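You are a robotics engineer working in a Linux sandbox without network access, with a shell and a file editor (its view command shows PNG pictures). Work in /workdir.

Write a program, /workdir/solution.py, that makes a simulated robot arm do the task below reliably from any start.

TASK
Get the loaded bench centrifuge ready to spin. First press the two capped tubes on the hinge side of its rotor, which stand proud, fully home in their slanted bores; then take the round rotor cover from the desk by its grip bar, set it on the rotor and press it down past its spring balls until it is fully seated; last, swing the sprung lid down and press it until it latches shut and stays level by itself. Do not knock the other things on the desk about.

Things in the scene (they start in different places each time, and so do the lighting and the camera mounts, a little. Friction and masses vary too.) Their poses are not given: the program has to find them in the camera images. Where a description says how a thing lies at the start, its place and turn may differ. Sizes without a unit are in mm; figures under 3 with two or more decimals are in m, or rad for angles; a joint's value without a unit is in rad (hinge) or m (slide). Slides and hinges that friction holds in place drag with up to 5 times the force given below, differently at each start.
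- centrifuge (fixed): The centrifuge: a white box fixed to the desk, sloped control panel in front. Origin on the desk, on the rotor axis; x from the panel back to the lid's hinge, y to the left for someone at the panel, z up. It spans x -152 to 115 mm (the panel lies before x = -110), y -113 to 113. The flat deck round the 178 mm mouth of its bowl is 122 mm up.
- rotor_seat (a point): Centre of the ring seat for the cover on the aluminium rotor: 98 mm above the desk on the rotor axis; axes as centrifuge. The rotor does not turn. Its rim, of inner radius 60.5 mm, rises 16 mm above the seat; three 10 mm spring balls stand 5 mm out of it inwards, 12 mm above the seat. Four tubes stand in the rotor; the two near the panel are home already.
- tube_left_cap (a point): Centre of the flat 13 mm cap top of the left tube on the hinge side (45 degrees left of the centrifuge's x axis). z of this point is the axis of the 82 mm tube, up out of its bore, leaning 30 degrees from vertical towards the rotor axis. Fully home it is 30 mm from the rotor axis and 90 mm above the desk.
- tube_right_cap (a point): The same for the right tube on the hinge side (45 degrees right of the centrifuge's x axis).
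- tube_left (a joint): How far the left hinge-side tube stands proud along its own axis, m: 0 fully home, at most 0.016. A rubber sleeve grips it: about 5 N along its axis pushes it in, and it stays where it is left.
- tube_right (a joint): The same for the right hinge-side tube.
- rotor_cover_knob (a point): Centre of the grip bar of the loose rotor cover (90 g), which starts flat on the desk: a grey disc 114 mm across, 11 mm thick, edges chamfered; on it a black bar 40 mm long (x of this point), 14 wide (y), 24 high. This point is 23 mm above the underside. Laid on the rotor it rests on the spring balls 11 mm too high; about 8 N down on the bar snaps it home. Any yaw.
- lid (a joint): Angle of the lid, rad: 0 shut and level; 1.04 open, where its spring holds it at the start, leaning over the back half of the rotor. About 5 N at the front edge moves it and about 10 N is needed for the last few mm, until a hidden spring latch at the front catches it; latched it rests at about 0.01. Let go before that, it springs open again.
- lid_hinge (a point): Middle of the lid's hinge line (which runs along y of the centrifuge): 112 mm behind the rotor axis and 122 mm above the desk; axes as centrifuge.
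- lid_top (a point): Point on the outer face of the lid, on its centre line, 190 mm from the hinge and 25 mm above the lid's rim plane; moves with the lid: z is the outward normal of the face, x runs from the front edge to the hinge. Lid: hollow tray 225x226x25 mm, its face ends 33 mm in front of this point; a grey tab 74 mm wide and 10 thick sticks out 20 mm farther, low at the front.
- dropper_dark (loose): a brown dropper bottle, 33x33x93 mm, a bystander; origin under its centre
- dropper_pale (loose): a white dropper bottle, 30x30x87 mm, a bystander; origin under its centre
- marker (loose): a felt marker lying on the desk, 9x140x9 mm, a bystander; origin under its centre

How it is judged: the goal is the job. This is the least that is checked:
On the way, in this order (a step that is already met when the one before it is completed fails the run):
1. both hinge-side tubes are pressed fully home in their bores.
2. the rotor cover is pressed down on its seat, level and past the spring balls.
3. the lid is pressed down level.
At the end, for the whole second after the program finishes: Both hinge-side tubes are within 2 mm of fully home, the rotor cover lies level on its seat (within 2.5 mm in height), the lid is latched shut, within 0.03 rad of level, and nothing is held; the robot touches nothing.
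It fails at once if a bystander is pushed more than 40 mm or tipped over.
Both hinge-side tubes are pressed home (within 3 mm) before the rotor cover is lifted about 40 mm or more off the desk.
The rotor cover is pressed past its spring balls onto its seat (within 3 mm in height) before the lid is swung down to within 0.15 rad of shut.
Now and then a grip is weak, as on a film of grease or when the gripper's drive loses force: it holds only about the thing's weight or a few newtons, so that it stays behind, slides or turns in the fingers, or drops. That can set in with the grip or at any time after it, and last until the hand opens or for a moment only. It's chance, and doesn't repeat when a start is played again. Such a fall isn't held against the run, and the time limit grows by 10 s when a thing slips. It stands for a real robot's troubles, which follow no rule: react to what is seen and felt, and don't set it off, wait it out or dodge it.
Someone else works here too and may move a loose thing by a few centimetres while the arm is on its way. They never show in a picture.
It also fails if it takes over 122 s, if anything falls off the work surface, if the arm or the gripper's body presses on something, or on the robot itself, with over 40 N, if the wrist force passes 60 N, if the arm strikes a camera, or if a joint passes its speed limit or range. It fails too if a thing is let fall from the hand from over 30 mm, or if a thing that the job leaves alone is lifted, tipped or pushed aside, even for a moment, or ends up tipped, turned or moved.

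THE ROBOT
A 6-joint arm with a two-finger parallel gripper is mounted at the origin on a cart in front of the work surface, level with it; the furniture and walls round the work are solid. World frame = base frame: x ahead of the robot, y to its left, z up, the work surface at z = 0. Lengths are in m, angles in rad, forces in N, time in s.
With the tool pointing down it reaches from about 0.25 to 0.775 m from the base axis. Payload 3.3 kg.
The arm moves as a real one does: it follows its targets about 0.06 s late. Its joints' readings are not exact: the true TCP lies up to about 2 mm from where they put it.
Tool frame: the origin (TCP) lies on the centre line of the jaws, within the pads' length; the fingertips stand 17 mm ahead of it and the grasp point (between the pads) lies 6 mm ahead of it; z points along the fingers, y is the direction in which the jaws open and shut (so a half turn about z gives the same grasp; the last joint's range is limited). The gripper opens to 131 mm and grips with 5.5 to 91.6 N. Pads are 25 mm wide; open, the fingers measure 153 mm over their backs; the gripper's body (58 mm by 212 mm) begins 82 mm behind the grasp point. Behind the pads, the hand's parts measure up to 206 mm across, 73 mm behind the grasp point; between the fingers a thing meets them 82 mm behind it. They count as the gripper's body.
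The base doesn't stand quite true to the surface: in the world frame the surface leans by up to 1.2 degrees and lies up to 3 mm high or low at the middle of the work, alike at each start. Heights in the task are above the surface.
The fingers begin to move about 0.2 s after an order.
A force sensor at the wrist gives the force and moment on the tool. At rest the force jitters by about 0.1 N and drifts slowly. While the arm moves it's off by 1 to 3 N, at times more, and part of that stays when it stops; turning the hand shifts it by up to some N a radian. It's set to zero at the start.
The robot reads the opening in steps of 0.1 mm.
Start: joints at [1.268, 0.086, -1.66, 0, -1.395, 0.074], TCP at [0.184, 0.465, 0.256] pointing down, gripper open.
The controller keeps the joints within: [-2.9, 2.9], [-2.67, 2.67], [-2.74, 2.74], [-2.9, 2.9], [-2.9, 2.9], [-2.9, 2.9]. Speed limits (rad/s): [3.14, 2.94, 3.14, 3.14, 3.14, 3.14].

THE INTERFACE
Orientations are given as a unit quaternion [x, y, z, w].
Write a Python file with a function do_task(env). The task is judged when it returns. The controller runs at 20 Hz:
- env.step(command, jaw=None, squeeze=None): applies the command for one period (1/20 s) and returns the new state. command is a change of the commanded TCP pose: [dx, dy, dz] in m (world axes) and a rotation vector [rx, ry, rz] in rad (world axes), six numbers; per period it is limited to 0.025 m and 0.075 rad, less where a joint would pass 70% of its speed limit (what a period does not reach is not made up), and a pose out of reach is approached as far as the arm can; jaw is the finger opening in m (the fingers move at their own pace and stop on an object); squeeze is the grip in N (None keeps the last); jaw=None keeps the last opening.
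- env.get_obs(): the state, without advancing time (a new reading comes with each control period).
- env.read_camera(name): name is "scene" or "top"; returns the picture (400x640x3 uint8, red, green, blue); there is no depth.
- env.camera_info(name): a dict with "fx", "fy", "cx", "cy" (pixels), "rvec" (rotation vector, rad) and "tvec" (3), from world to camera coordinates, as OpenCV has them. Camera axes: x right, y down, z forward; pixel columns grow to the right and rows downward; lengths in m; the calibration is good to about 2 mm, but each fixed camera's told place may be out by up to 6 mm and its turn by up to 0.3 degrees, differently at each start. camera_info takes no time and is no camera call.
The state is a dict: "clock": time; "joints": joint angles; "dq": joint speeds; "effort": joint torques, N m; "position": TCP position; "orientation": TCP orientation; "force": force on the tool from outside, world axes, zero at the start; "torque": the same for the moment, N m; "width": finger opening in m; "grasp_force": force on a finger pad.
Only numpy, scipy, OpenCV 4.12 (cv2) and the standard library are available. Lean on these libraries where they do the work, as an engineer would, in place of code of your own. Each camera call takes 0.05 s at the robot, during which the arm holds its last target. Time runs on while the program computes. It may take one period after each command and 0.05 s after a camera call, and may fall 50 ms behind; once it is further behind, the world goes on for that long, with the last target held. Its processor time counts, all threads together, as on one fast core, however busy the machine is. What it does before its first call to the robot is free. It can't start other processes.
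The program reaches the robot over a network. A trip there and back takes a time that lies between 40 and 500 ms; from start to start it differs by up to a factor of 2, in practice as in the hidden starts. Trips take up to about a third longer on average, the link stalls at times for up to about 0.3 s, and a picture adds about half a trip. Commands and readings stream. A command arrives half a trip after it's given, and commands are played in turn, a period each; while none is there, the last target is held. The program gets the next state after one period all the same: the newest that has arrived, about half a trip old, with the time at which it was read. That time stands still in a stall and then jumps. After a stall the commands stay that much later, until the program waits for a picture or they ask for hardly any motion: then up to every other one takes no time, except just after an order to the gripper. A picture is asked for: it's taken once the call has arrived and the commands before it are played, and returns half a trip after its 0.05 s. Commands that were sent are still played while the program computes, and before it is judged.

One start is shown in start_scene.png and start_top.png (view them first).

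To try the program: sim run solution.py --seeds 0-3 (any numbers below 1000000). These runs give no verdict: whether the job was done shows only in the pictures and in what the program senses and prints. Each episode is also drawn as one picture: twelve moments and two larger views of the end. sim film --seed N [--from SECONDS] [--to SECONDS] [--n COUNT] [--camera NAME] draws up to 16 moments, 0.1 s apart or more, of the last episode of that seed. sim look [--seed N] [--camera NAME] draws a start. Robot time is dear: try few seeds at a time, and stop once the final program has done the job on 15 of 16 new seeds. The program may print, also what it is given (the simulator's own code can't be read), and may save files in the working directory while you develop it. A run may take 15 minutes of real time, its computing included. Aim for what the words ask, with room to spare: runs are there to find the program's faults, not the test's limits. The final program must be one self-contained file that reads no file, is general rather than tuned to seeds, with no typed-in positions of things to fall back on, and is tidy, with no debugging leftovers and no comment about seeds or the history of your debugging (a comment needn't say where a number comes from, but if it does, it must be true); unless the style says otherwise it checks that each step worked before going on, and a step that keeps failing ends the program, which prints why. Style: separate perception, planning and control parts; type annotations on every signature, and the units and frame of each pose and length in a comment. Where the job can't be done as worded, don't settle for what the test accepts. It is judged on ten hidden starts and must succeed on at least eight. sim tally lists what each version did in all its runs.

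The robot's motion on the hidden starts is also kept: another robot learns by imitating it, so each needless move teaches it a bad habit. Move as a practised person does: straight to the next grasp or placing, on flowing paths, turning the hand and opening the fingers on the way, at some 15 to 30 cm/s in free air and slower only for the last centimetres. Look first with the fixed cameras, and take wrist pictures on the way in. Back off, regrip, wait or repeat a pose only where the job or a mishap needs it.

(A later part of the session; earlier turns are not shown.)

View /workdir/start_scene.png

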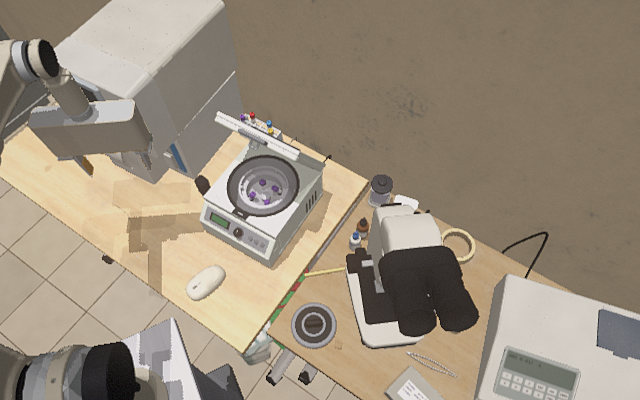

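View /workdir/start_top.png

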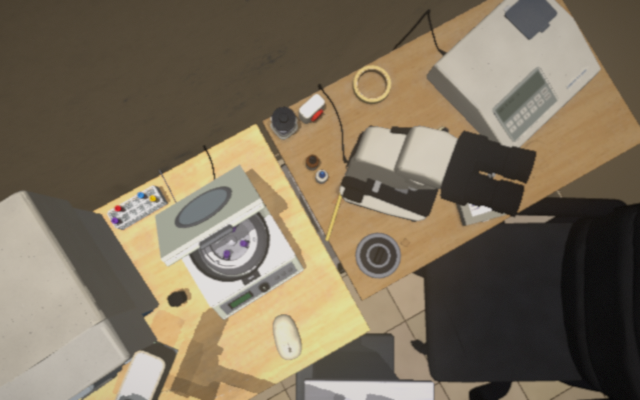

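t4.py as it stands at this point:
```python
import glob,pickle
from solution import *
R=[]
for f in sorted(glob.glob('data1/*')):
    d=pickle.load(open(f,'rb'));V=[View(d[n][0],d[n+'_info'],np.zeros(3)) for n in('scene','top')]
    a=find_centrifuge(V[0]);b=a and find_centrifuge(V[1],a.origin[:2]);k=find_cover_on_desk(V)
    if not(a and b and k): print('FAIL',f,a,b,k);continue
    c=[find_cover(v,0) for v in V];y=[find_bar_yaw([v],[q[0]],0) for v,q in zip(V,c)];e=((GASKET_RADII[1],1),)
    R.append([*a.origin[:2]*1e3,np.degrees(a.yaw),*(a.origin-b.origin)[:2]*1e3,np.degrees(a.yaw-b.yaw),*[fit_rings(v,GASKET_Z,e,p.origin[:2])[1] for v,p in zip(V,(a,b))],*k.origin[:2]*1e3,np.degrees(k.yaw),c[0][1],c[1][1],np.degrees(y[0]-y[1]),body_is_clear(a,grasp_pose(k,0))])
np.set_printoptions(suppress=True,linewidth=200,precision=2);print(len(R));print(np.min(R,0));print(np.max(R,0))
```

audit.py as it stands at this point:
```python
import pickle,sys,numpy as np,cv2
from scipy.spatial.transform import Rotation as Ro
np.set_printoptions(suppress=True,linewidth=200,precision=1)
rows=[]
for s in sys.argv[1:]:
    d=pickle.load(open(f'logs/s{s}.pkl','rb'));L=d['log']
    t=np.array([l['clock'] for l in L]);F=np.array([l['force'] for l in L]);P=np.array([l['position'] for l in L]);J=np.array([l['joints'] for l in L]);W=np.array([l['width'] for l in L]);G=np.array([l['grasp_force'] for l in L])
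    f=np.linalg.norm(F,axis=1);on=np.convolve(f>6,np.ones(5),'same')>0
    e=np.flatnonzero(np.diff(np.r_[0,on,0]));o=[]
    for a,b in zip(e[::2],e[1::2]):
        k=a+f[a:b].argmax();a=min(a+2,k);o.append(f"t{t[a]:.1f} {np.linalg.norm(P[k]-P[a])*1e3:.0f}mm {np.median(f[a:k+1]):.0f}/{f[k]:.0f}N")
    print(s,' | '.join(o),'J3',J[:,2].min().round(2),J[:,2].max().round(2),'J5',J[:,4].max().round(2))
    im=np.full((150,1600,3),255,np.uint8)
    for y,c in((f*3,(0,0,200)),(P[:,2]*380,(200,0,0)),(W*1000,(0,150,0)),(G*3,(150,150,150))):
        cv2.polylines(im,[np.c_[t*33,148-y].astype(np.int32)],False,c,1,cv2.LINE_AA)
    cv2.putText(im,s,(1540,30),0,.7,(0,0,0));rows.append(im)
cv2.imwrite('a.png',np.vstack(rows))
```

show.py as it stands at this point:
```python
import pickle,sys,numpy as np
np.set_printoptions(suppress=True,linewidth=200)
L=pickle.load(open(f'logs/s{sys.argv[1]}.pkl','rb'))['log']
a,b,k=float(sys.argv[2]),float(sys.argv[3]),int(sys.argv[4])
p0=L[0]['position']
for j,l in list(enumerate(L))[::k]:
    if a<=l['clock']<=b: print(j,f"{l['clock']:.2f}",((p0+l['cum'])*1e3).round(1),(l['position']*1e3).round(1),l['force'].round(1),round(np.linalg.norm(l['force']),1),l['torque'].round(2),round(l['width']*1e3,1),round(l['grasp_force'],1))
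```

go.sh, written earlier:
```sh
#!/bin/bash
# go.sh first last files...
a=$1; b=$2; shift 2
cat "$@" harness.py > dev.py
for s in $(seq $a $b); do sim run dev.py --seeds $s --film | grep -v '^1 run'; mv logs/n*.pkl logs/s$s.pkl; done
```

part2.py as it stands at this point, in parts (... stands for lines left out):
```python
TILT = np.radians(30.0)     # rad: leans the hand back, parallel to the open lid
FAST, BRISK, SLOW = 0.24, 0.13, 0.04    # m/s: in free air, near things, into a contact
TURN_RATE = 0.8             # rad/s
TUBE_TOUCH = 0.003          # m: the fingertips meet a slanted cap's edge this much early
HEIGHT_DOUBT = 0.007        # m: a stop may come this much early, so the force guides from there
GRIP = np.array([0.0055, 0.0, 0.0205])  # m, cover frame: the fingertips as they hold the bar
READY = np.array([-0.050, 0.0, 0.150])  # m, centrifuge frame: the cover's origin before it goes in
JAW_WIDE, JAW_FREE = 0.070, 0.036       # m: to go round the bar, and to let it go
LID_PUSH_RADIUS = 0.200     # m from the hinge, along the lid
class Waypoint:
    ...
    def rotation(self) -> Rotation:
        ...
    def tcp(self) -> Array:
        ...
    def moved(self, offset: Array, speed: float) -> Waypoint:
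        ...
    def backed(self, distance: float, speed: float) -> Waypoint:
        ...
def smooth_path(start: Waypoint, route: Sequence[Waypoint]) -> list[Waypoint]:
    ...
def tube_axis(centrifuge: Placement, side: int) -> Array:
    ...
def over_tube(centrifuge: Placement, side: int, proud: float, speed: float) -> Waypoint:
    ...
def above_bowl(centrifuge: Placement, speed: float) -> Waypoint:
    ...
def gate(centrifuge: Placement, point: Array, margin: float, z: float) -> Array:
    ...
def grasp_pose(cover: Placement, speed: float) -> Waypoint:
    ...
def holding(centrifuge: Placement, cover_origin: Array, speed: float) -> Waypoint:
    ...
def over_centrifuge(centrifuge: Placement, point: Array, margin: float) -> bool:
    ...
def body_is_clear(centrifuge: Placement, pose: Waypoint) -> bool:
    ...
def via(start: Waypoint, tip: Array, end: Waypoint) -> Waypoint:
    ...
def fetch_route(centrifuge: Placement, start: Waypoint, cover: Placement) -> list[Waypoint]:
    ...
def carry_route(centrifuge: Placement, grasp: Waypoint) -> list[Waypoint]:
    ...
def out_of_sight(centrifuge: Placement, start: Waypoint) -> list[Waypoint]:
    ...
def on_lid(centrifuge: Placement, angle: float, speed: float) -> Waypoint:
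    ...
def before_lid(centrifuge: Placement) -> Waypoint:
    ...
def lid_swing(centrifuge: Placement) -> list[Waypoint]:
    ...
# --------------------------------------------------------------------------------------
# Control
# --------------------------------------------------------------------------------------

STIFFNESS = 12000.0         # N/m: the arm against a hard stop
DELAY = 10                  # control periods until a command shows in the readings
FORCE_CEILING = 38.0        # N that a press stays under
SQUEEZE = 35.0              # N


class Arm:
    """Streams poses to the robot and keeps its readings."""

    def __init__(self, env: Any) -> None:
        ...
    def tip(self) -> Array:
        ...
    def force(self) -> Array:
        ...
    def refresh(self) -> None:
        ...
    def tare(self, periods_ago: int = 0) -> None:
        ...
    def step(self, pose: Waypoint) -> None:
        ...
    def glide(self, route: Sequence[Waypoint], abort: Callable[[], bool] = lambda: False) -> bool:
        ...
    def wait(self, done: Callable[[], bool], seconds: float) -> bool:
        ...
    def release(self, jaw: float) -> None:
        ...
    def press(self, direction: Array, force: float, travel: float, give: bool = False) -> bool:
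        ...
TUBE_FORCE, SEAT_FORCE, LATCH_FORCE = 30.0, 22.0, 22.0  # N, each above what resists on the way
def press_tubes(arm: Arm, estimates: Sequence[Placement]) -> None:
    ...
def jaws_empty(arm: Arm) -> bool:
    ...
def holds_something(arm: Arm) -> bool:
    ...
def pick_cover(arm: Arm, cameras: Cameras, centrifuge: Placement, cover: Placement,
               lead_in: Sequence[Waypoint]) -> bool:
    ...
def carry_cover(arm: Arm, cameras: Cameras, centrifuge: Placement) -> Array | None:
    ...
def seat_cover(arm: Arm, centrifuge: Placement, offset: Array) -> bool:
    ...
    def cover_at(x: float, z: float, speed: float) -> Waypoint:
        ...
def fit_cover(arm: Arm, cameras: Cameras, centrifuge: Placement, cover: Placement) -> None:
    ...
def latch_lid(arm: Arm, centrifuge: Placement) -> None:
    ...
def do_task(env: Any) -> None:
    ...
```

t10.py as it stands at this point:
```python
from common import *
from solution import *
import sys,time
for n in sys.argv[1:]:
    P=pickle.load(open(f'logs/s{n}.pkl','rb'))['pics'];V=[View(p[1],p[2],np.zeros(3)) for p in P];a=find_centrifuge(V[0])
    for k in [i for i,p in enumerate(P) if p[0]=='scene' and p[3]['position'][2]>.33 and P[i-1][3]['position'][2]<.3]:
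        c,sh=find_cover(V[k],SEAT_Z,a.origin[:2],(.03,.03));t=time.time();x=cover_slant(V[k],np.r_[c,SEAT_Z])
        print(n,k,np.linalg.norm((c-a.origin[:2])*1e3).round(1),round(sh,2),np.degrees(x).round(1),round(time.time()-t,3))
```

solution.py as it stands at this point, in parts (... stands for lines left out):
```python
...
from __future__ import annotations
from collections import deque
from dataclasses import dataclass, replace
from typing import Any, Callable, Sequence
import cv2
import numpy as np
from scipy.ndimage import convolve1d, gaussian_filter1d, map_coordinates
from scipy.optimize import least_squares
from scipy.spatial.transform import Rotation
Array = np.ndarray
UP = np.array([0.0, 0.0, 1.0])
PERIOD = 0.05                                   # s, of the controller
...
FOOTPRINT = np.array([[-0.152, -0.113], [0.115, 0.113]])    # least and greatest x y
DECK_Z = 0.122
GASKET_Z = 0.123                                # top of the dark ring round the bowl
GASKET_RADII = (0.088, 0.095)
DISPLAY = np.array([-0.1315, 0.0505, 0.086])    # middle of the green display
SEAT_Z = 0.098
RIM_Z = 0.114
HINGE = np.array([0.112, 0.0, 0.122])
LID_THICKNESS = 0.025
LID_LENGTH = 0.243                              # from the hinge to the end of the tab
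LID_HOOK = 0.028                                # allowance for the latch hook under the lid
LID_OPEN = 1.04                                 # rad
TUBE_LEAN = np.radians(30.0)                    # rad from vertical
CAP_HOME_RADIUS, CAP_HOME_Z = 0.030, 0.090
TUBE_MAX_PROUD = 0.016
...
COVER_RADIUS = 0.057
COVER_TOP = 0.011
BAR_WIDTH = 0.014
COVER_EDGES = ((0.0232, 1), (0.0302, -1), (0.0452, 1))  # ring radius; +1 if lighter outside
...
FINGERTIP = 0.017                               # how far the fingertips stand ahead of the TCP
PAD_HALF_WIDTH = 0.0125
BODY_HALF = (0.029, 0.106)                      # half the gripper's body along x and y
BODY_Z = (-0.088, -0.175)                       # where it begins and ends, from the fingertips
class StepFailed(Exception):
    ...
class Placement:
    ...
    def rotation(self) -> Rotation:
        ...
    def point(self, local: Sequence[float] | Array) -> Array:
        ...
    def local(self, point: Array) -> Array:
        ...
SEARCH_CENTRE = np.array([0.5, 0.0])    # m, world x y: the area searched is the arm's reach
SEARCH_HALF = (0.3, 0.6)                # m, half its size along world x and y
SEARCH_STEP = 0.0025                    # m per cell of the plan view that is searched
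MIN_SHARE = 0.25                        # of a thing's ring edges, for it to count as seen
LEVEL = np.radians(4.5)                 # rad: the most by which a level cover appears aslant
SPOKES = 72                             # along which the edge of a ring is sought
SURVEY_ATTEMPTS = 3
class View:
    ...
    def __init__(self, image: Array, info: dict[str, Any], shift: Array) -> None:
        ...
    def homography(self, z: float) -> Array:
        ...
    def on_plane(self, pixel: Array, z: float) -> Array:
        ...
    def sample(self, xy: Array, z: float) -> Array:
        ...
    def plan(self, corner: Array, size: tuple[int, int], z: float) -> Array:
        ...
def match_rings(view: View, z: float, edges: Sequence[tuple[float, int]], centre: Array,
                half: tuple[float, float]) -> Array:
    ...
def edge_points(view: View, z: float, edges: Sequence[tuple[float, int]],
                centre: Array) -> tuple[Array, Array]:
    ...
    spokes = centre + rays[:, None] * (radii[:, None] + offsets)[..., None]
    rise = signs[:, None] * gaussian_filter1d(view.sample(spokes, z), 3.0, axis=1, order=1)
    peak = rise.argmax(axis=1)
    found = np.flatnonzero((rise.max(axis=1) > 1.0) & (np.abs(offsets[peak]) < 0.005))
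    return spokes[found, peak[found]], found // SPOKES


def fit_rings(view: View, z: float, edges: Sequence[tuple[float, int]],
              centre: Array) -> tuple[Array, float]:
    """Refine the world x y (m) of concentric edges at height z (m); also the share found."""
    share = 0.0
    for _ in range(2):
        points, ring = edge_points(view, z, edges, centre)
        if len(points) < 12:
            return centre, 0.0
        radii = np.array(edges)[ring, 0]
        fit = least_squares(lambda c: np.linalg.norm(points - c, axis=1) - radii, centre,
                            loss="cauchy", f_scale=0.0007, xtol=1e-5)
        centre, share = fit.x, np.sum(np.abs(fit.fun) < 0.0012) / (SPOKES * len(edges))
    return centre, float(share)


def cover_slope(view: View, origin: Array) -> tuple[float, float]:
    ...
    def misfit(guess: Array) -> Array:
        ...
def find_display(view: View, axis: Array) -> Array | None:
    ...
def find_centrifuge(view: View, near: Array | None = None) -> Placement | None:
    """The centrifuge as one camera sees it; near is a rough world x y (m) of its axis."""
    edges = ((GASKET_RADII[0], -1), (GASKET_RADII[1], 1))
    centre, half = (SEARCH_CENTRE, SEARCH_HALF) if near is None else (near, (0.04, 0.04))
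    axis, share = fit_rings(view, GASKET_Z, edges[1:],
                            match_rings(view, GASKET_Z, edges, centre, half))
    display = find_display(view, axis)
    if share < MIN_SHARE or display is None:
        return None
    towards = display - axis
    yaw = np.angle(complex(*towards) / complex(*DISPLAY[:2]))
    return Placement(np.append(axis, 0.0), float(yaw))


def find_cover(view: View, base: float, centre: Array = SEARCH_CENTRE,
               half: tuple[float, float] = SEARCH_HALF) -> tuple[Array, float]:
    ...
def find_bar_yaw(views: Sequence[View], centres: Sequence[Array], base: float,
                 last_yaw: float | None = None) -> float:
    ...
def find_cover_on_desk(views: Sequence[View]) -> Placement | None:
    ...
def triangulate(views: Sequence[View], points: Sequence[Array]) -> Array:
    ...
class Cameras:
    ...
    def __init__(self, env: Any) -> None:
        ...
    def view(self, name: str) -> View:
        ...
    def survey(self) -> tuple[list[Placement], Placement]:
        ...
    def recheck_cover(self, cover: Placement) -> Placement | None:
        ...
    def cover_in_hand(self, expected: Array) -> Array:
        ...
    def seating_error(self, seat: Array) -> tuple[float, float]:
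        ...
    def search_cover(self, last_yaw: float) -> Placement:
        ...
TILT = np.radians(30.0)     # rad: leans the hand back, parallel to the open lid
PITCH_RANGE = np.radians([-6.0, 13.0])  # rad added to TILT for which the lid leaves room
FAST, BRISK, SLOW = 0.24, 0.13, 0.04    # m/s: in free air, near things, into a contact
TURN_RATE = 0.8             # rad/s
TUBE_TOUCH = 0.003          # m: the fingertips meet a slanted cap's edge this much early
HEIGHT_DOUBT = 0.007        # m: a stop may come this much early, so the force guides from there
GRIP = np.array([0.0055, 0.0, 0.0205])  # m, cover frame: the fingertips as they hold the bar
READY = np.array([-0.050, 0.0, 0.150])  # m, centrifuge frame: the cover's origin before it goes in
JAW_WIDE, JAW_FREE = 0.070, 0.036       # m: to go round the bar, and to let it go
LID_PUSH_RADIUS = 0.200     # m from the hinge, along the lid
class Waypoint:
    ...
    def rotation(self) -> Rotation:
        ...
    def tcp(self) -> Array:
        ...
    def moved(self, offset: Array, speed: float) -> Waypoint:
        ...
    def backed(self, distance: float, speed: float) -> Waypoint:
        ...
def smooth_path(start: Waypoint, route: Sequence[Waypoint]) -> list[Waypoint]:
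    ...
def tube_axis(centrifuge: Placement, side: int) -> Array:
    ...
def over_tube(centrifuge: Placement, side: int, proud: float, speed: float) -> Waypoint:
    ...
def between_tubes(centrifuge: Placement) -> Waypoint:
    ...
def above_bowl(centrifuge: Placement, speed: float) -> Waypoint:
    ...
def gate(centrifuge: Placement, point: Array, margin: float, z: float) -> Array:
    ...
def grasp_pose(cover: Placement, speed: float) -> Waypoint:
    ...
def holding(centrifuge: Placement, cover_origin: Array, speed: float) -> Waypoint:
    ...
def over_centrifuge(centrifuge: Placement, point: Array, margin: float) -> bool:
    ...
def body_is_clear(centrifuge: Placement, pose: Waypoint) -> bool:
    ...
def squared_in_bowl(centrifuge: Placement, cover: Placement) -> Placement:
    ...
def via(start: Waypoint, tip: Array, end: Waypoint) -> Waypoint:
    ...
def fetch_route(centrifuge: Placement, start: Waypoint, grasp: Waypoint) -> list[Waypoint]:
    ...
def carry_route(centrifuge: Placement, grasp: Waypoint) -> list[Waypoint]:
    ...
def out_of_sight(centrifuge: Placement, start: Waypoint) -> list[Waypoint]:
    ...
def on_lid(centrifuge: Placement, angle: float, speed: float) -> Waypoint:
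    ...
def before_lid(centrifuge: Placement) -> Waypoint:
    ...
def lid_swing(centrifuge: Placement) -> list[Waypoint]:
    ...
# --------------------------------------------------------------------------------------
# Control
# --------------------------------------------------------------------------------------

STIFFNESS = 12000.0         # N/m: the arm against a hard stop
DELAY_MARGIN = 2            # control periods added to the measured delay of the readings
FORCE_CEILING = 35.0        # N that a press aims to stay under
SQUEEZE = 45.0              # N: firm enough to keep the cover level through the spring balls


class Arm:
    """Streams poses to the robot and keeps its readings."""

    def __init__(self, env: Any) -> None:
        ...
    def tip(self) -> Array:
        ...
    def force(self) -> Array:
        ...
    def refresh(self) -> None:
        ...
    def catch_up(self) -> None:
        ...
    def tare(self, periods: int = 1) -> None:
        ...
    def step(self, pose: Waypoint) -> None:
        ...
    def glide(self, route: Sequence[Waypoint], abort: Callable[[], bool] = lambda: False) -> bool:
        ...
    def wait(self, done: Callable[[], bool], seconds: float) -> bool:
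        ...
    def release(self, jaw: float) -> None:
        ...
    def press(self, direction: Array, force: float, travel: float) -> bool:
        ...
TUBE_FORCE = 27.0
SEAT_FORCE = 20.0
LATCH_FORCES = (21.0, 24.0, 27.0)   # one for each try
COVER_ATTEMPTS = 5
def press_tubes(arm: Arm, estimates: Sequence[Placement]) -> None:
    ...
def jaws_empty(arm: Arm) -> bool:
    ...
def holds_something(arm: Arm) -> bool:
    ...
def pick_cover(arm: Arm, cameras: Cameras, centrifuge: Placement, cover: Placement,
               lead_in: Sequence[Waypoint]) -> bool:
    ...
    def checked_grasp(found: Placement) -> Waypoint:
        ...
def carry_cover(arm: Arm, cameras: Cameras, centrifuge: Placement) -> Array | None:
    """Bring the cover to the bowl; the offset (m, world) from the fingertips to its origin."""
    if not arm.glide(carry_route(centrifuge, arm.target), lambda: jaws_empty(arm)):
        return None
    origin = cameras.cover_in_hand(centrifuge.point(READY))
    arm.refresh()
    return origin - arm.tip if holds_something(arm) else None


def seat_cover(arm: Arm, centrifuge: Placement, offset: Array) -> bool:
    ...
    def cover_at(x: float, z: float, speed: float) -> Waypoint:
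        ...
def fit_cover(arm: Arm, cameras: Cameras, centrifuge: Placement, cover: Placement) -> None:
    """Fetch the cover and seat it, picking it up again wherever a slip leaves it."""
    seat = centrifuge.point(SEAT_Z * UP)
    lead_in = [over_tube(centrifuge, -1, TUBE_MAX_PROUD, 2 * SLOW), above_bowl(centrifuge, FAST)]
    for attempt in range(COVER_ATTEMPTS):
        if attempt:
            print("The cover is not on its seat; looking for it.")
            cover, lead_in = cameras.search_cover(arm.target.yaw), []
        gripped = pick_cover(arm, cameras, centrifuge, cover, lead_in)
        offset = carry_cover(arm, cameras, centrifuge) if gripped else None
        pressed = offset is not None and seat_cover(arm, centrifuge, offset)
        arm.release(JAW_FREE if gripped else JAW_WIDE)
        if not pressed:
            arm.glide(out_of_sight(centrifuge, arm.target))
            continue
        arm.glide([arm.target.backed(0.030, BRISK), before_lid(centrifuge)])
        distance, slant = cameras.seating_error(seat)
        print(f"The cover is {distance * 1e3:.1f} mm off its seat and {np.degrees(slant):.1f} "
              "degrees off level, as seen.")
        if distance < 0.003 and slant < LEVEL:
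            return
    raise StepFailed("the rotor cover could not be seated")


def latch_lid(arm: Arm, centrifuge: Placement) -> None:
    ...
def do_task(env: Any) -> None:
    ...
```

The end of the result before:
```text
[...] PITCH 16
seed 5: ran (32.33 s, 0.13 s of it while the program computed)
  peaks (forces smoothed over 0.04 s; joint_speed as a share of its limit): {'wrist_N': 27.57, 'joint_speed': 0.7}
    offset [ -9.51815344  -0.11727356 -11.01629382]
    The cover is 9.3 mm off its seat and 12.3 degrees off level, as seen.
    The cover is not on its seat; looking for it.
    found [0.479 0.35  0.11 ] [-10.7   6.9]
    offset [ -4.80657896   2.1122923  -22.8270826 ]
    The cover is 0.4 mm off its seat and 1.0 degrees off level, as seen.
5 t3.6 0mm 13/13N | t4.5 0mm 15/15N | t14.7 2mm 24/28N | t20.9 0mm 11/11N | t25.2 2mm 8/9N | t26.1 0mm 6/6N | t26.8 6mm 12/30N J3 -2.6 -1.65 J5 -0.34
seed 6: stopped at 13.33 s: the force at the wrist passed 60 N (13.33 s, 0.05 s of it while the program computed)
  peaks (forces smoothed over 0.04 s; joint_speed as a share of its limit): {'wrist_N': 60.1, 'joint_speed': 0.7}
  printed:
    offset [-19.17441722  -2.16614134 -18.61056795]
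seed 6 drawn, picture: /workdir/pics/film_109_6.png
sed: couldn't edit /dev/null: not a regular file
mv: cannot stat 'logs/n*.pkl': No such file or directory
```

```bash
cd /workdir; python3 - <<'E'
s=open('solution.py').read()
def rep(a,b):
    global s
    assert s.count(a)==1,a
    s=s.replace(a,b)
rep('SQUEEZE = 45.0','SQUEEZE = 35.0')
rep('origin - arm.tip if holds','np.append((origin - arm.tip)[:2], -GRIP[2]) if holds')
rep('''        print(f"The cover is {distance * 1e3:.1f} mm off its seat and {np.degrees(slant):.1f} "
              "degrees off level, as seen.")''','''        print(f"The cover appears {distance * 1e3:.1f} mm off its seat "
              f"and {np.degrees(slant):.1f} degrees off level.")''')
open('solution.py','w').write(s)
E
awk 'length>100' solution.py; for r in 400-403 404-407; do sim run solution.py --seeds $r --film | grep -vE '  printed|drawn'; done
```

```text
seed 400: ran (31.7 s, 0.06 s of it while the program computed)
  peaks (forces smoothed over 0.04 s; joint_speed as a share of its limit): {'wrist_N': 34.68, 'joint_speed': 0.46}
    The left tube is at its stop, +2.3 mm from the plan.
    The right tube is at its stop, +0.8 mm from the plan.
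    The cover appears 1.5 mm off its seat and 1.6 degrees off level.
    The lid stays latched; it stopped -0.9 mm from the plan.
seed 401: ran (31.84 s, 0.05 s of it while the program computed)
  peaks (forces smoothed over 0.04 s; joint_speed as a share of its limit): {'wrist_N': 32.06, 'joint_speed': 0.46}; upsets: ['rotor_cover was moved 19 mm at 11.7 s']
    The left tube is at its stop, -1.6 mm from the plan.
    The right tube is at its stop, -1.9 mm from the plan.
    The cover appears 0.6 mm off its seat and 0.6 degrees off level.
    The lid stays latched; it stopped -1.7 mm from the plan.
seed 402: ran (38.08 s, 0.06 s of it while the program computed)
  peaks (forces smoothed over 0.04 s; joint_speed as a share of its limit): {'wrist_N': 35.77, 'joint_speed': 0.42}; upsets: ['rotor_cover was moved 20 mm at 13.3 s']
    The left tube is at its stop, -0.6 mm from the plan.
    The right tube is at its stop, -2.0 mm from the plan.
    The cover appears 1.0 mm off its seat and 2.1 degrees off level.
    The lid stays latched; it stopped -1.3 mm from the plan.
seed 403: ran (36.7 s, 0.05 s of it while the program computed)
  peaks (forces smoothed over 0.04 s; joint_speed as a share of its limit): {'wrist_N': 33.28, 'joint_speed': 0.47}; upsets: ['rotor_cover was moved 28 mm at 13.9 s']
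    The left tube is at its stop, -1.1 mm from the plan.
    The right tube is at its stop, -2.0 mm from the plan.
    The cover appears 0.5 mm off its seat and 1.1 degrees off level.
    The lid stays latched; it stopped -1.4 mm from the plan.
4 run
seed 404: ran (34.13 s, 0.05 s of it while the program computed)
  peaks (forces smoothed over 0.04 s; joint_speed as a share of its limit): {'wrist_N': 34.51, 'joint_speed': 0.46}; upsets: ['rotor_cover was moved 27 mm at 11.6 s']
    The left tube is at its stop, +1.1 mm from the plan.
    The right tube is at its stop, -0.0 mm from the plan.
    The cover appears 0.8 mm off its seat and 0.9 degrees off level.
    The lid stays latched; it stopped -1.1 mm from the plan.
seed 405: ran (35.85 s, 0.06 s of it while the program computed)
  peaks (forces smoothed over 0.04 s; joint_speed as a share of its limit): {'wrist_N': 33.57, 'joint_speed': 0.44}
    The left tube is at its stop, -2.0 mm from the plan.
    The right tube is at its stop, -2.6 mm from the plan.
    The cover appears 2.1 mm off its seat and 1.6 degrees off level.
    The lid stays latched; it stopped -1.3 mm from the plan.
seed 406: ran (35.01 s, 0.05 s of it while the program computed)
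  peaks (forces smoothed over 0.04 s; joint_speed as a share of its limit): {'wrist_N': 33.24, 'joint_speed': 0.43}
    The left tube is at its stop, +0.5 mm from the plan.
    The right tube is at its stop, -0.3 mm from the plan.
    The cover appears 0.9 mm off its seat and 1.1 degrees off level.
    The lid stays latched; it stopped -1.7 mm from the plan.
seed 407: ran (38.58 s, 0.13 s of it while the program computed)
  peaks (forces smoothed over 0.04 s; joint_speed as a share of its limit): {'wrist_N': 36.14, 'joint_speed': 0.44}
    The left tube is at its stop, -0.1 mm from the plan.
    The right tube is at its stop, -1.0 mm from the plan.
    The cover is not on its seat; looking for it.
    The cover appears 1.6 mm off its seat and 0.9 degrees off level.
    The lid stays latched; it stopped -1.4 mm from the plan.
4 run
```

```bash
cd /workdir; cp solution.py v2.py; python3 t10.py 1 2 3 14 15 206 209 d0.0 d0.15 4 8 301 5 | awk '{printf "%s:%s/%s ",$1,$3,$5}'; echo; python3 - <<'E'
s=open('solution.py').read()
def rep(a,b):
    global s
    assert s.count(a)==1,a
    s=s.replace(a,b)
rep('''def fit_rings(view: View, z: float, edges: Sequence[tuple[float, int]],
              centre: Array) -> tuple[Array, float]:
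    """Refine the world x y (m) of concentric edges at height z (m); also the share found."""
''','''def fit_rings(view: View, z: float, edges: Sequence[tuple[float, int]], centre: Array,
              swell: float = 1e-6) -> tuple[Array, float]:
    """Refine the world x y (m) of concentric edges at height z (m); also the share found.

    swell (m) is how far blur and glare may make the radii appear larger or smaller.
    """
''')
rep('''        fit = least_squares(lambda c: np.linalg.norm(points - c, axis=1) - radii, centre,
                            loss="cauchy", f_scale=0.0007, xtol=1e-5)
        centre, share = fit.x, np''','''        limits = np.array([np.inf, np.inf, swell])
        fit = least_squares(lambda c: np.linalg.norm(points - c[:2], axis=1) - radii - c[2],
                            np.append(centre, 0.0), bounds=(-limits, limits),
                            loss="cauchy", f_scale=0.0007, gtol=None, xtol=1e-5)
        centre, share = fit.x[:2], np''')
rep('edges, centre, half))\n    display','edges, centre, half), swell=0.0015)\n    display')
open('solution.py','w').write(s)
E
sed -i 's/cover_slant(V\[k\],np.r_\[c,SEAT_Z\])/np.hypot(*cover_slope(V[k],np.r_[c,SEAT_Z]))/' t10.py
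for m in v2 solution; do sed "s/from solution/from $m/" t10.py > t11.py; python3 t11.py 1 2 3 14 15 206 209 d0.0 d0.15 4 8 301 5 | awk '{printf "%s:%s/%s ",$1,$3,$5}'; echo;  sed "s/from solution/from $m/" t8.py > t11.py; python3 t11.py; done; time python3 t4.py
```

```text

1:0.7/1.5 2:0.8/2.0 3:9.6/12.5 3:0.8/1.5 14:1.5/2.7 15:1.5/1.5 206:0.7/1.3 209:1.5/1.8 d0.0:0.8/2.7 d0.15:0.8/2.2 4:9.7/12.1 4:1.1/2.6 8:8.0/8.8 8:0.4/1.5 301:9.6/13.0 301:1.7/1.5 5:9.3/12.5 5:0.4/1.0 
[ -0.01   0.09  95.72  -0.28   0.03  94.79 -23.73   0.56  23.68] [0.39 0.46 0.35 0.39 0.07 0.27 0.43 0.24 0.27]
1:0.7/1.5 2:0.8/2.0 3:9.6/12.4 3:0.7/1.5 14:0.6/2.7 15:1.0/1.6 206:0.6/1.2 209:0.8/1.8 d0.0:0.6/2.7 d0.15:0.8/2.2 4:10.5/12.0 4:0.2/2.5 8:8.2/8.9 8:0.5/1.5 301:9.5/13.1 301:1.3/1.5 5:9.2/12.6 5:0.4/1.0 
[  0.01  -0.01  95.72   0.04   0.02  94.77 -23.48   0.55  23.68] [0.11 0.07 0.36 0.19 0.08 0.26 0.38 0.24 0.27]
39
[446.39 281.44  22.94 -10.12 -18.84  -1.     0.42   0.47 451.93 -99.07 -29.     0.81   0.94  -5.     1.  ]
[532.94 352.66  37.16  11.8   16.5    2.96   0.93   0.56 516.48   5.92  38.     0.98   1.     8.     1.  ]
Traceback (most recent call last):
  File "/workdir/t10.py", line 7, in <module>
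    c,sh=find_cover(V[k],SEAT_Z,a.origin[:2],(.03,.03));t=time.time();x=cover_slant(V[k],np.r_[c,SEAT_Z])
                                                                        ^^^^^^^^^^^
NameError: name 'cover_slant' is not defined. Did you mean: 'cover_slope'?

real	0m3.370s
user	0m4.046s
sys	0m0.300s
```

```bash
cd /workdir; for r in 500-503 504-507; do sim run solution.py --seeds $r --film | grep -vE '  printed|drawn'; done
```

```text
seed 500: ran (33.47 s, 0.07 s of it while the program computed)
  peaks (forces smoothed over 0.04 s; joint_speed as a share of its limit): {'wrist_N': 32.91, 'joint_speed': 0.47}; upsets: ['rotor_cover was moved 22 mm at 11.0 s']
    The left tube is at its stop, +3.0 mm from the plan.
    The right tube is at its stop, +2.6 mm from the plan.
    The cover appears 0.5 mm off its seat and 0.6 degrees off level.
    The lid stays latched; it stopped -1.2 mm from the plan.
seed 501: ran (37.68 s, 0.07 s of it while the program computed)
  peaks (forces smoothed over 0.04 s; joint_speed as a share of its limit): {'wrist_N': 37.0, 'joint_speed': 0.45}
    The left tube is at its stop, -0.6 mm from the plan.
    The right tube is at its stop, -2.1 mm from the plan.
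    The cover appears 0.4 mm off its seat and 1.3 degrees off level.
    The lid stays latched; it stopped -1.1 mm from the plan.
seed 502: ran (38.27 s, 0.06 s of it while the program computed)
  peaks (forces smoothed over 0.04 s; joint_speed as a share of its limit): {'wrist_N': 33.95, 'joint_speed': 0.46}; upsets: ['rotor_cover was moved 20 mm at 13.5 s']
    The left tube is at its stop, +1.1 mm from the plan.
    The right tube is at its stop, +0.6 mm from the plan.
    The cover appears 0.7 mm off its seat and 1.0 degrees off level.
    The lid stays latched; it stopped -1.3 mm from the plan.
seed 503: ran (35.18 s, 0.06 s of it while the program computed)
  peaks (forces smoothed over 0.04 s; joint_speed as a share of its limit): {'wrist_N': 34.85, 'joint_speed': 0.46}
    The left tube is at its stop, -1.5 mm from the plan.
    The right tube is at its stop, -1.9 mm from the plan.
    The cover appears 0.6 mm off its seat and 1.4 degrees off level.
    The lid stays latched; it stopped -1.9 mm from the plan.
4 run
seed 504: ran (35.73 s, 0.06 s of it while the program computed)
  peaks (forces smoothed over 0.04 s; joint_speed as a share of its limit): {'wrist_N': 33.6, 'joint_speed': 0.43}
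    The left tube is at its stop, +0.5 mm from the plan.
    The right tube is at its stop, -0.1 mm from the plan.
    The cover appears 0.6 mm off its seat and 1.3 degrees off level.
    The lid stays latched; it stopped -1.3 mm from the plan.
seed 505: ran (34.66 s, 0.06 s of it while the program computed)
  peaks (forces smoothed over 0.04 s; joint_speed as a share of its limit): {'wrist_N': 34.61, 'joint_speed': 0.47}
    The left tube is at its stop, -0.0 mm from the plan.
    The right tube is at its stop, -0.8 mm from the plan.
    The cover appears 0.7 mm off its seat and 2.3 degrees off level.
    The lid stays latched; it stopped -1.5 mm from the plan.
seed 506: ran (33.17 s, 0.06 s of it while the program computed)
  peaks (forces smoothed over 0.04 s; joint_speed as a share of its limit): {'wrist_N': 44.76, 'joint_speed': 0.42}; upsets: ['rotor_cover was moved 34 mm at 11.6 s']
    The left tube is at its stop, +0.4 mm from the plan.
    The right tube is at its stop, -1.4 mm from the plan.
    The cover appears 0.9 mm off its seat and 1.5 degrees off level.
    The lid stays latched; it stopped -1.6 mm from the plan.
seed 507: ran (33.85 s, 0.05 s of it while the program computed)
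  peaks (forces smoothed over 0.04 s; joint_speed as a share of its limit): {'wrist_N': 36.58, 'joint_speed': 0.44}
    The left tube is at its stop, -0.8 mm from the plan.
    The right tube is at its stop, -2.5 mm from the plan.
    The cover appears 0.6 mm off its seat and 2.0 degrees off level.
    The lid stays latched; it stopped -1.6 mm from the plan.
4 run
```

```bash
cd /workdir; for r in 508-511 512-515; do sim run solution.py --seeds $r --film | grep -vE '  printed|drawn'; done; ./go.sh 506 506 solution.py | head -2; python3 audit.py 506
python3 - <<'E'
import cv2,glob,numpy as np
o=[]
for s in range(500,516):
    f=sorted(glob.glob(f'pics/film_*_{s}.png'),key=lambda x:int(x.split('_')[1]))[0];F=cv2.imread(f)
    i=F[675:,600:][70:390,130:480].copy();a=cv2.resize(F[:225,:300][35:195,65:240],(140,128));i[:128,-140:]=a;cv2.putText(i,str(s),(5,20),0,.7,(0,255,255),2);o.append(i)
cv2.imwrite('z.png',np.vstack([np.hstack(o[k:k+4]) for k in range(0,16,4)]))
E
```

View /workdir/z.png

```text
seed 508: ran (36.86 s, 0.06 s of it while the program computed)
  peaks (forces smoothed over 0.04 s; joint_speed as a share of its limit): {'wrist_N': 34.21, 'joint_speed': 0.46}; upsets: ['rotor_cover was moved 34 mm at 14.7 s']
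    The left tube is at its stop, -3.2 mm from the plan.
    The right tube is at its stop, -4.6 mm from the plan.
    The cover appears 0.5 mm off its seat and 1.4 degrees off level.
    The lid stays latched; it stopped -1.3 mm from the plan.
seed 509: ran (39.54 s, 0.06 s of it while the program computed)
  peaks (forces smoothed over 0.04 s; joint_speed as a share of its limit): {'wrist_N': 38.57, 'joint_speed': 0.43}
    The left tube is at its stop, -2.5 mm from the plan.
    The right tube is at its stop, -2.7 mm from the plan.
    The cover appears 0.7 mm off its seat and 1.0 degrees off level.
    The lid stays latched; it stopped -2.1 mm from the plan.
seed 510: ran (34.91 s, 0.06 s of it while the program computed)
  peaks (forces smoothed over 0.04 s; joint_speed as a share of its limit): {'wrist_N': 37.44, 'joint_speed': 0.42}
    The left tube is at its stop, -4.9 mm from the plan.
    The right tube is at its stop, -5.1 mm from the plan.
    The cover appears 0.6 mm off its seat and 1.1 degrees off level.
    The lid stays latched; it stopped -2.0 mm from the plan.
seed 511: ran (33.73 s, 0.05 s of it while the program computed)
  peaks (forces smoothed over 0.04 s; joint_speed as a share of its limit): {'wrist_N': 34.12, 'joint_speed': 0.48}
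    The left tube is at its stop, -1.7 mm from the plan.
    The right tube is at its stop, -2.4 mm from the plan.
    The cover appears 0.8 mm off its seat and 0.6 degrees off level.
    The lid stays latched; it stopped -1.9 mm from the plan.
4 run
seed 512: ran (35.22 s)
  peaks (forces smoothed over 0.04 s; joint_speed as a share of its limit): {'wrist_N': 33.83, 'joint_speed': 0.39}
    The left tube is at its stop, -0.1 mm from the plan.
    The right tube is at its stop, -1.0 mm from the plan.
    The cover appears 0.9 mm off its seat and 1.4 degrees off level.
    The lid stays latched; it stopped -1.5 mm from the plan.
seed 513: ran (35.99 s, 0.06 s of it while the program computed)
  peaks (forces smoothed over 0.04 s; joint_speed as a share of its limit): {'wrist_N': 36.36, 'joint_speed': 0.46}; upsets: ['rotor_cover was moved 31 mm at 12.5 s']
    The left tube is at its stop, +2.6 mm from the plan.
    The right tube is at its stop, +0.4 mm from the plan.
    The cover appears 0.7 mm off its seat and 1.5 degrees off level.
    The lid stays latched; it stopped -0.8 mm from the plan.
seed 514: ran (37.78 s, 0.06 s of it while the program computed)
  peaks (forces smoothed over 0.04 s; joint_speed as a share of its limit): {'wrist_N': 34.34, 'joint_speed': 0.45}
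    The left tube is at its stop, +0.8 mm from the plan.
    The right tube is at its stop, -0.1 mm from the plan.
    The cover appears 0.9 mm off its seat and 1.0 degrees off level.
    The lid stays latched; it stopped -1.2 mm from the plan.
seed 515: ran (35.6 s, 0.05 s of it while the program computed)
  peaks (forces smoothed over 0.04 s; joint_speed as a share of its limit): {'wrist_N': 35.67, 'joint_speed': 0.43}
    The left tube is at its stop, -0.6 mm from the plan.
    The right tube is at its stop, -0.4 mm from the plan.
    The cover appears 0.2 mm off its seat and 0.7 degrees off level.
    The lid stays latched; it stopped -2.2 mm from the plan.
4 run
seed 506: ran (33.17 s, 0.06 s of it while the program computed)
  peaks (forces smoothed over 0.04 s; joint_speed as a share of its limit): {'wrist_N': 44.76, 'joint_speed': 0.42}; upsets: ['rotor_cover was moved 34 mm at 11.6 s']
506 t3.5 11mm 11/31N | t7.2 11mm 11/44N | t20.3 2mm 8/9N | t21.5 4mm 10/26N | t27.5 0mm 7/7N | t28.0 8mm 9/15N | t29.9 2mm 19/27N J3 -2.51 -1.1 J5 -0.26
```

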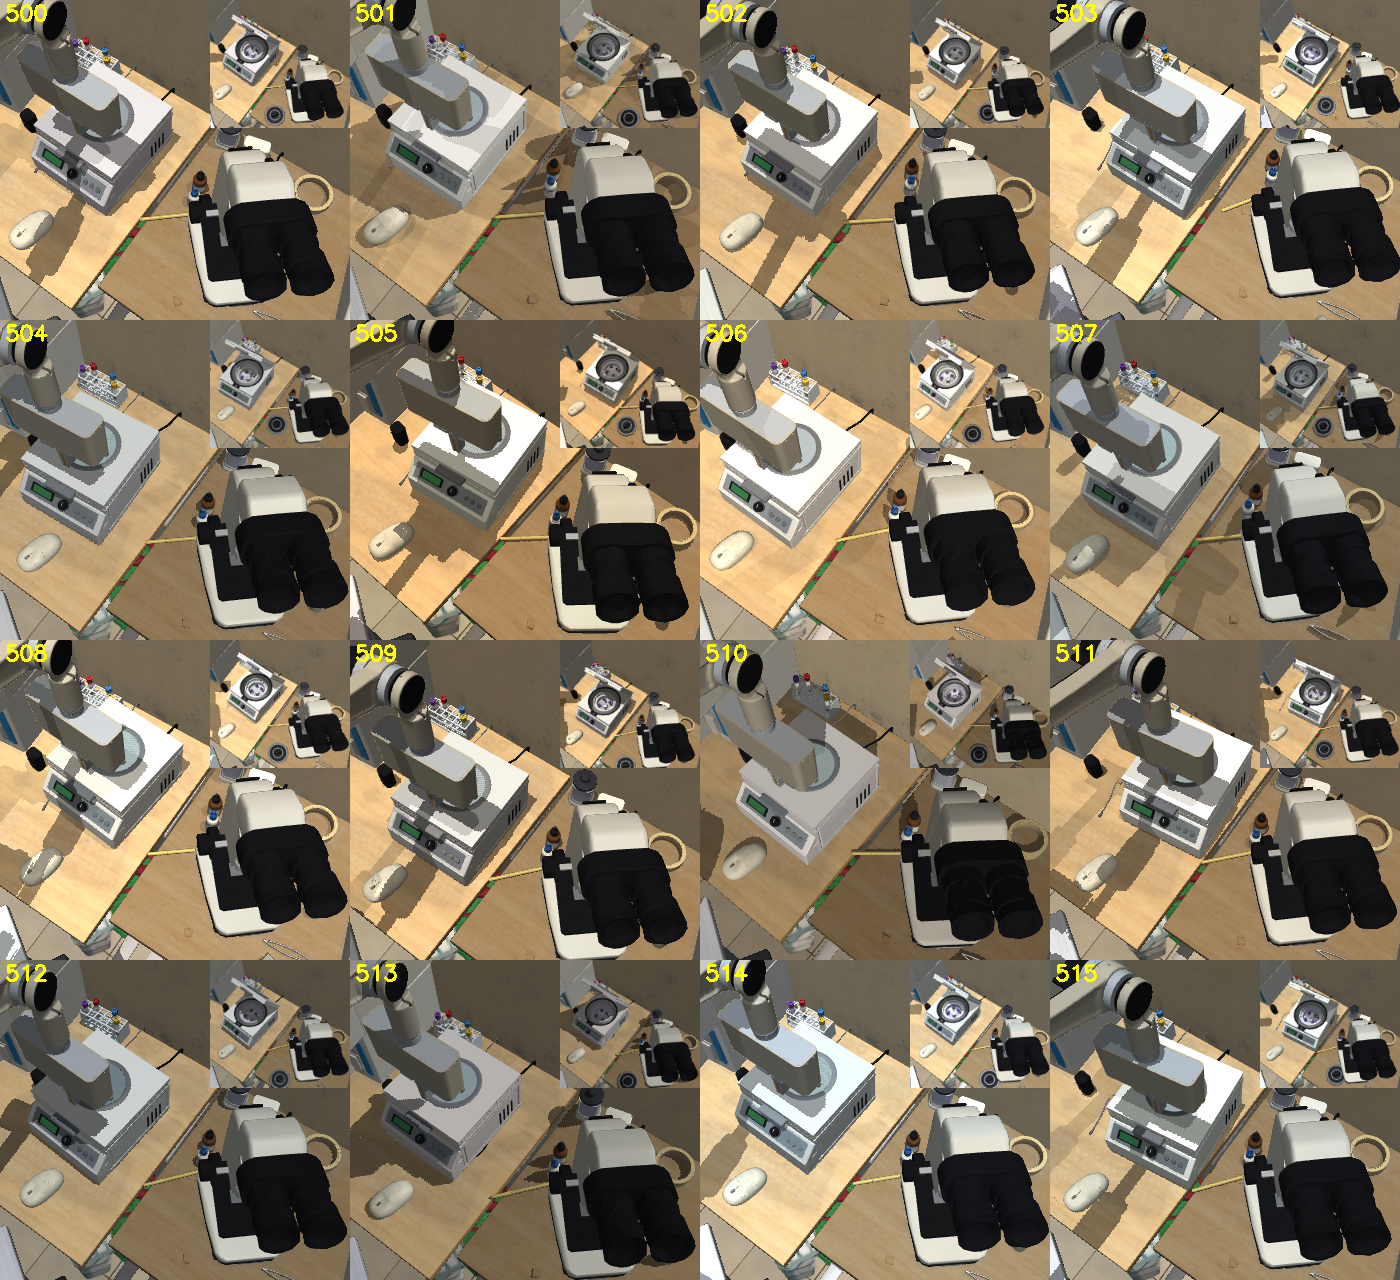

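```bash
cd /workdir; python3 show.py 506 8.7 10 2 | cut -c1-100; python3 - <<'E'
import ast,re
s=open('solution.py').read();t=ast.parse(s)
for n in ast.walk(t):
    if isinstance(n,ast.FunctionDef):
        if n.returns is None or any(a.annotation is None and a.arg!='self' for a in n.args.args): print('unannotated',n.name)
        if len(re.findall(r'\b'+n.name+r'\b',s))<2: print('once',n.name)
print([k for k in set(re.findall(r'\b[A-Z][A-Z_]{2,}\b',s)) if len(re.findall(r'\b'+k+r'\b',s))<2], 'DBG' in s, 'seed' in s.lower(), 'open(' in s, len(s.splitlines()))
E
sim tally | tail -40; sed -n '/^def pick_cover/,/^def latch_lid/p' solution.py
```

```text
160 8.80 [482.1 301.5 107.2] [480.8 302.4 109.8] [-4.8  1.  10.1] 11.2 [0.1  0.63 0.29] 0.4 5.8
162 8.90 [482.3 301.4 106.8] [481.  302.3 109.4] [-4.7  1.1 10. ] 11.1 [0.11 0.6  0.28] 0.4 5.8
164 9.01 [482.5 301.3 106.4] [481.3 302.2 108.9] [-4.3  1.5 10.1] 11.1 [0.14 0.57 0.29] 0.4 5.8
166 9.09 [482.8 301.3 105.9] [481.5 302.2 108.5] [-4.3  1.4 10.2] 11.1 [0.14 0.54 0.3 ] 0.4 5.8
168 9.18 [483.  301.2 105.5] [481.7 302.1 108.2] [-4.2  1.6 10.4] 11.3 [0.15 0.5  0.28] 0.4 5.8
170 9.31 [483.2 301.1 105.1] [482.  302.  107.6] [-3.9  1.5 10.4] 11.3 [0.17 0.45 0.29] 0.4 5.8
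172 9.41 [483.5 301.  104.7] [482.2 301.9 107.1] [-3.9  1.7 10.4] 11.3 [0.19 0.41 0.29] 0.4 5.8
174 9.47 [483.7 301.  104.2] [482.3 301.9 106.8] [-3.6  1.6 10.5] 11.2 [0.2  0.39 0.28] 0.4 5.8
176 9.60 [483.9 300.9 103.8] [482.6 301.8 106.3] [-5.1  1.8 13.2] 14.3 [0.35 0.4  0.36] 0.4 7.3
178 9.69 [483.9 300.9 103.8] [482.8 301.9 106.2] [-9.5  0.8 19.2] 21.5 [0.44 0.66 0.46] 0.4 11.0
180 9.80 [483.9 300.9 103.8] [483.  302.  106.1] [-13.9  -0.   25. ] 28.6 [0.52 0.94 0.57] 0.4 14.5
182 9.88 [483.7 301.  104.2] [483.1 302.1 106. ] [-17.1  -0.7  29.3] 33.9 [0.59 1.13 0.64] 0.4 17.3
184 10.00 [482.6 301.3 106.3] [483.2 302.3 105.9] [-22.5  -1.7  36.7] 43.1 [0.71 1.44 0.78] 0.4 21.8
once do_task
['ZYX', 'TM_CCORR', 'CC_STAT_AREA', 'INTER_LINEAR', 'BORDER_REPLICATE', 'WARP_INVERSE_MAP'] False False False 801
versions 1-22: 100 runs
version 23, dev.py: 1 runs, on seeds 8; peak wrist force 20 N, highest fall 0 mm, largest shift of a thing to be left alone 0 mm
version 24, dev.py: 1 runs, on seeds 3; peak wrist force 27 N, highest fall 0 mm, largest shift of a thing to be left alone 0 mm
version 25, dev.py: 1 runs, on seeds 4; peak wrist force 23 N, highest fall 0 mm, largest shift of a thing to be left alone 0 mm
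version 26, dev.py: 1 runs, on seeds 8; peak wrist force 26 N, highest fall 0 mm, largest shift of a thing to be left alone 0 mm
version 27, dev.py: 1 runs, on seeds 301; peak wrist force 24 N, highest fall 0 mm, largest shift of a thing to be left alone 0 mm
version 28, dev.py: 1 runs, on seeds 6; peak wrist force 43 N, highest fall 2 mm, largest shift of a thing to be left alone 0 mm
version 29, dev.py: 1 runs, on seeds 301; peak wrist force 25 N, highest fall 0 mm, largest shift of a thing to be left alone 0 mm
version 30, dev.py: 1 runs, on seeds 5; peak wrist force 28 N, highest fall 0 mm, largest shift of a thing to be left alone 0 mm
version 31, dev.py: 1 runs, on seeds 6; peak wrist force 60 N, highest fall 0 mm, largest shift of a thing to be left alone 0 mm
version 32, solution.py: 8 runs, on seeds 400-407; peak wrist force 36 N, highest fall 0 mm, largest shift of a thing to be left alone 0 mm
version 33, solution.py as it stands: 16 runs, on seeds 500-515; peak wrist force 45 N, highest fall 0 mm, largest shift of a thing to be left alone 0 mm
version 34, dev.py: 1 runs, on seeds 506; peak wrist force 45 N, highest fall 0 mm, largest shift of a thing to be left alone 0 mm
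def pick_cover(arm: Arm, cameras: Cameras, centrifuge: Placement, cover: Placement,
               lead_in: Sequence[Waypoint]) -> bool:
    """Go to the cover, look whether it still lies there, and grip its bar."""
    def checked_grasp(found: Placement) -> Waypoint:
        pose = grasp_pose(squared_in_bowl(centrifuge, found), 2 * SLOW)
        if not body_is_clear(centrifuge, pose):
            raise StepFailed("the centrifuge leaves no room for the hand where the cover lies")
        return pose

    start = lead_in[-1] if lead_in else arm.target
    arm.glide([*lead_in, *fetch_route(centrifuge, start, checked_grasp(cover))])
    seen = cameras.recheck_cover(cover)
    if seen is None:
        return False
    arm.refresh()
    arm.catch_up()
    grasp = checked_grasp(seen)
    arm.glide([grasp.backed(0.030, BRISK), grasp.backed(0.003, 2 * SLOW), replace(grasp, jaw=0.0)])
    return arm.wait(lambda: holds_something(arm) and arm.state["width"] < BAR_WIDTH + 0.004, 1.6)


def carry_cover(arm: Arm, cameras: Cameras, centrifuge: Placement) -> Array | None:
    """Bring the cover to the bowl; the offset (m, world) from the fingertips to its origin."""
    if not arm.glide(carry_route(centrifuge, arm.target), lambda: jaws_empty(arm)):
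        return None
    origin = cameras.cover_in_hand(centrifuge.point(READY))
    arm.refresh()
    return np.append((origin - arm.tip)[:2], -GRIP[2]) if holds_something(arm) else None


def seat_cover(arm: Arm, centrifuge: Placement, offset: Array) -> bool:
    """Lower the cover, held at an offset (m, world) from the fingertips, and press it home."""
    def cover_at(x: float, z: float, speed: float) -> Waypoint:
        """The hand with the cover's origin at x and z (m, centrifuge frame)."""
        return Waypoint(centrifuge.point([x, 0.0, z]) - offset, centrifuge.yaw, TILT, speed)

    arm.tare()
    arm.catch_up()
    route = [cover_at(-0.012, READY[2] - 0.004, BRISK), cover_at(0.0, RIM_Z + 0.022, BRISK),
             cover_at(0.0, RIM_Z + HEIGHT_DOUBT, SLOW)]
    if not arm.glide(route, lambda: jaws_empty(arm)):
        return False
    return arm.press(-UP, SEAT_FORCE, 0.045)


def fit_cover(arm: Arm, cameras: Cameras, centrifuge: Placement, cover: Placement) -> None:
    """Fetch the cover and seat it, picking it up again wherever a slip leaves it."""
    seat = centrifuge.point(SEAT_Z * UP)
    lead_in = [over_tube(centrifuge, -1, TUBE_MAX_PROUD, 2 * SLOW), above_bowl(centrifuge, FAST)]
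    for attempt in range(COVER_ATTEMPTS):
        if attempt:
            print("The cover is not on its seat; looking for it.")
            cover, lead_in = cameras.search_cover(arm.target.yaw), []
        gripped = pick_cover(arm, cameras, centrifuge, cover, lead_in)
        offset = carry_cover(arm, cameras, centrifuge) if gripped else None
        pressed = offset is not None and seat_cover(arm, centrifuge, offset)
        arm.release(JAW_FREE if gripped else JAW_WIDE)
        if not pressed:
            arm.glide(out_of_sight(centrifuge, arm.target))
            continue
        arm.glide([arm.target.backed(0.030, BRISK), before_lid(centrifuge)])
        distance, slant = cameras.seating_error(seat)
        print(f"The cover appears {distance * 1e3:.1f} mm off its seat "
              f"and {np.degrees(slant):.1f} degrees off level.")
        if distance < 0.003 and slant < LEVEL:
            return
    raise StepFailed("the rotor cover could not be seated")


def latch_lid(arm: Arm, centrifuge: Placement) -> None:
```

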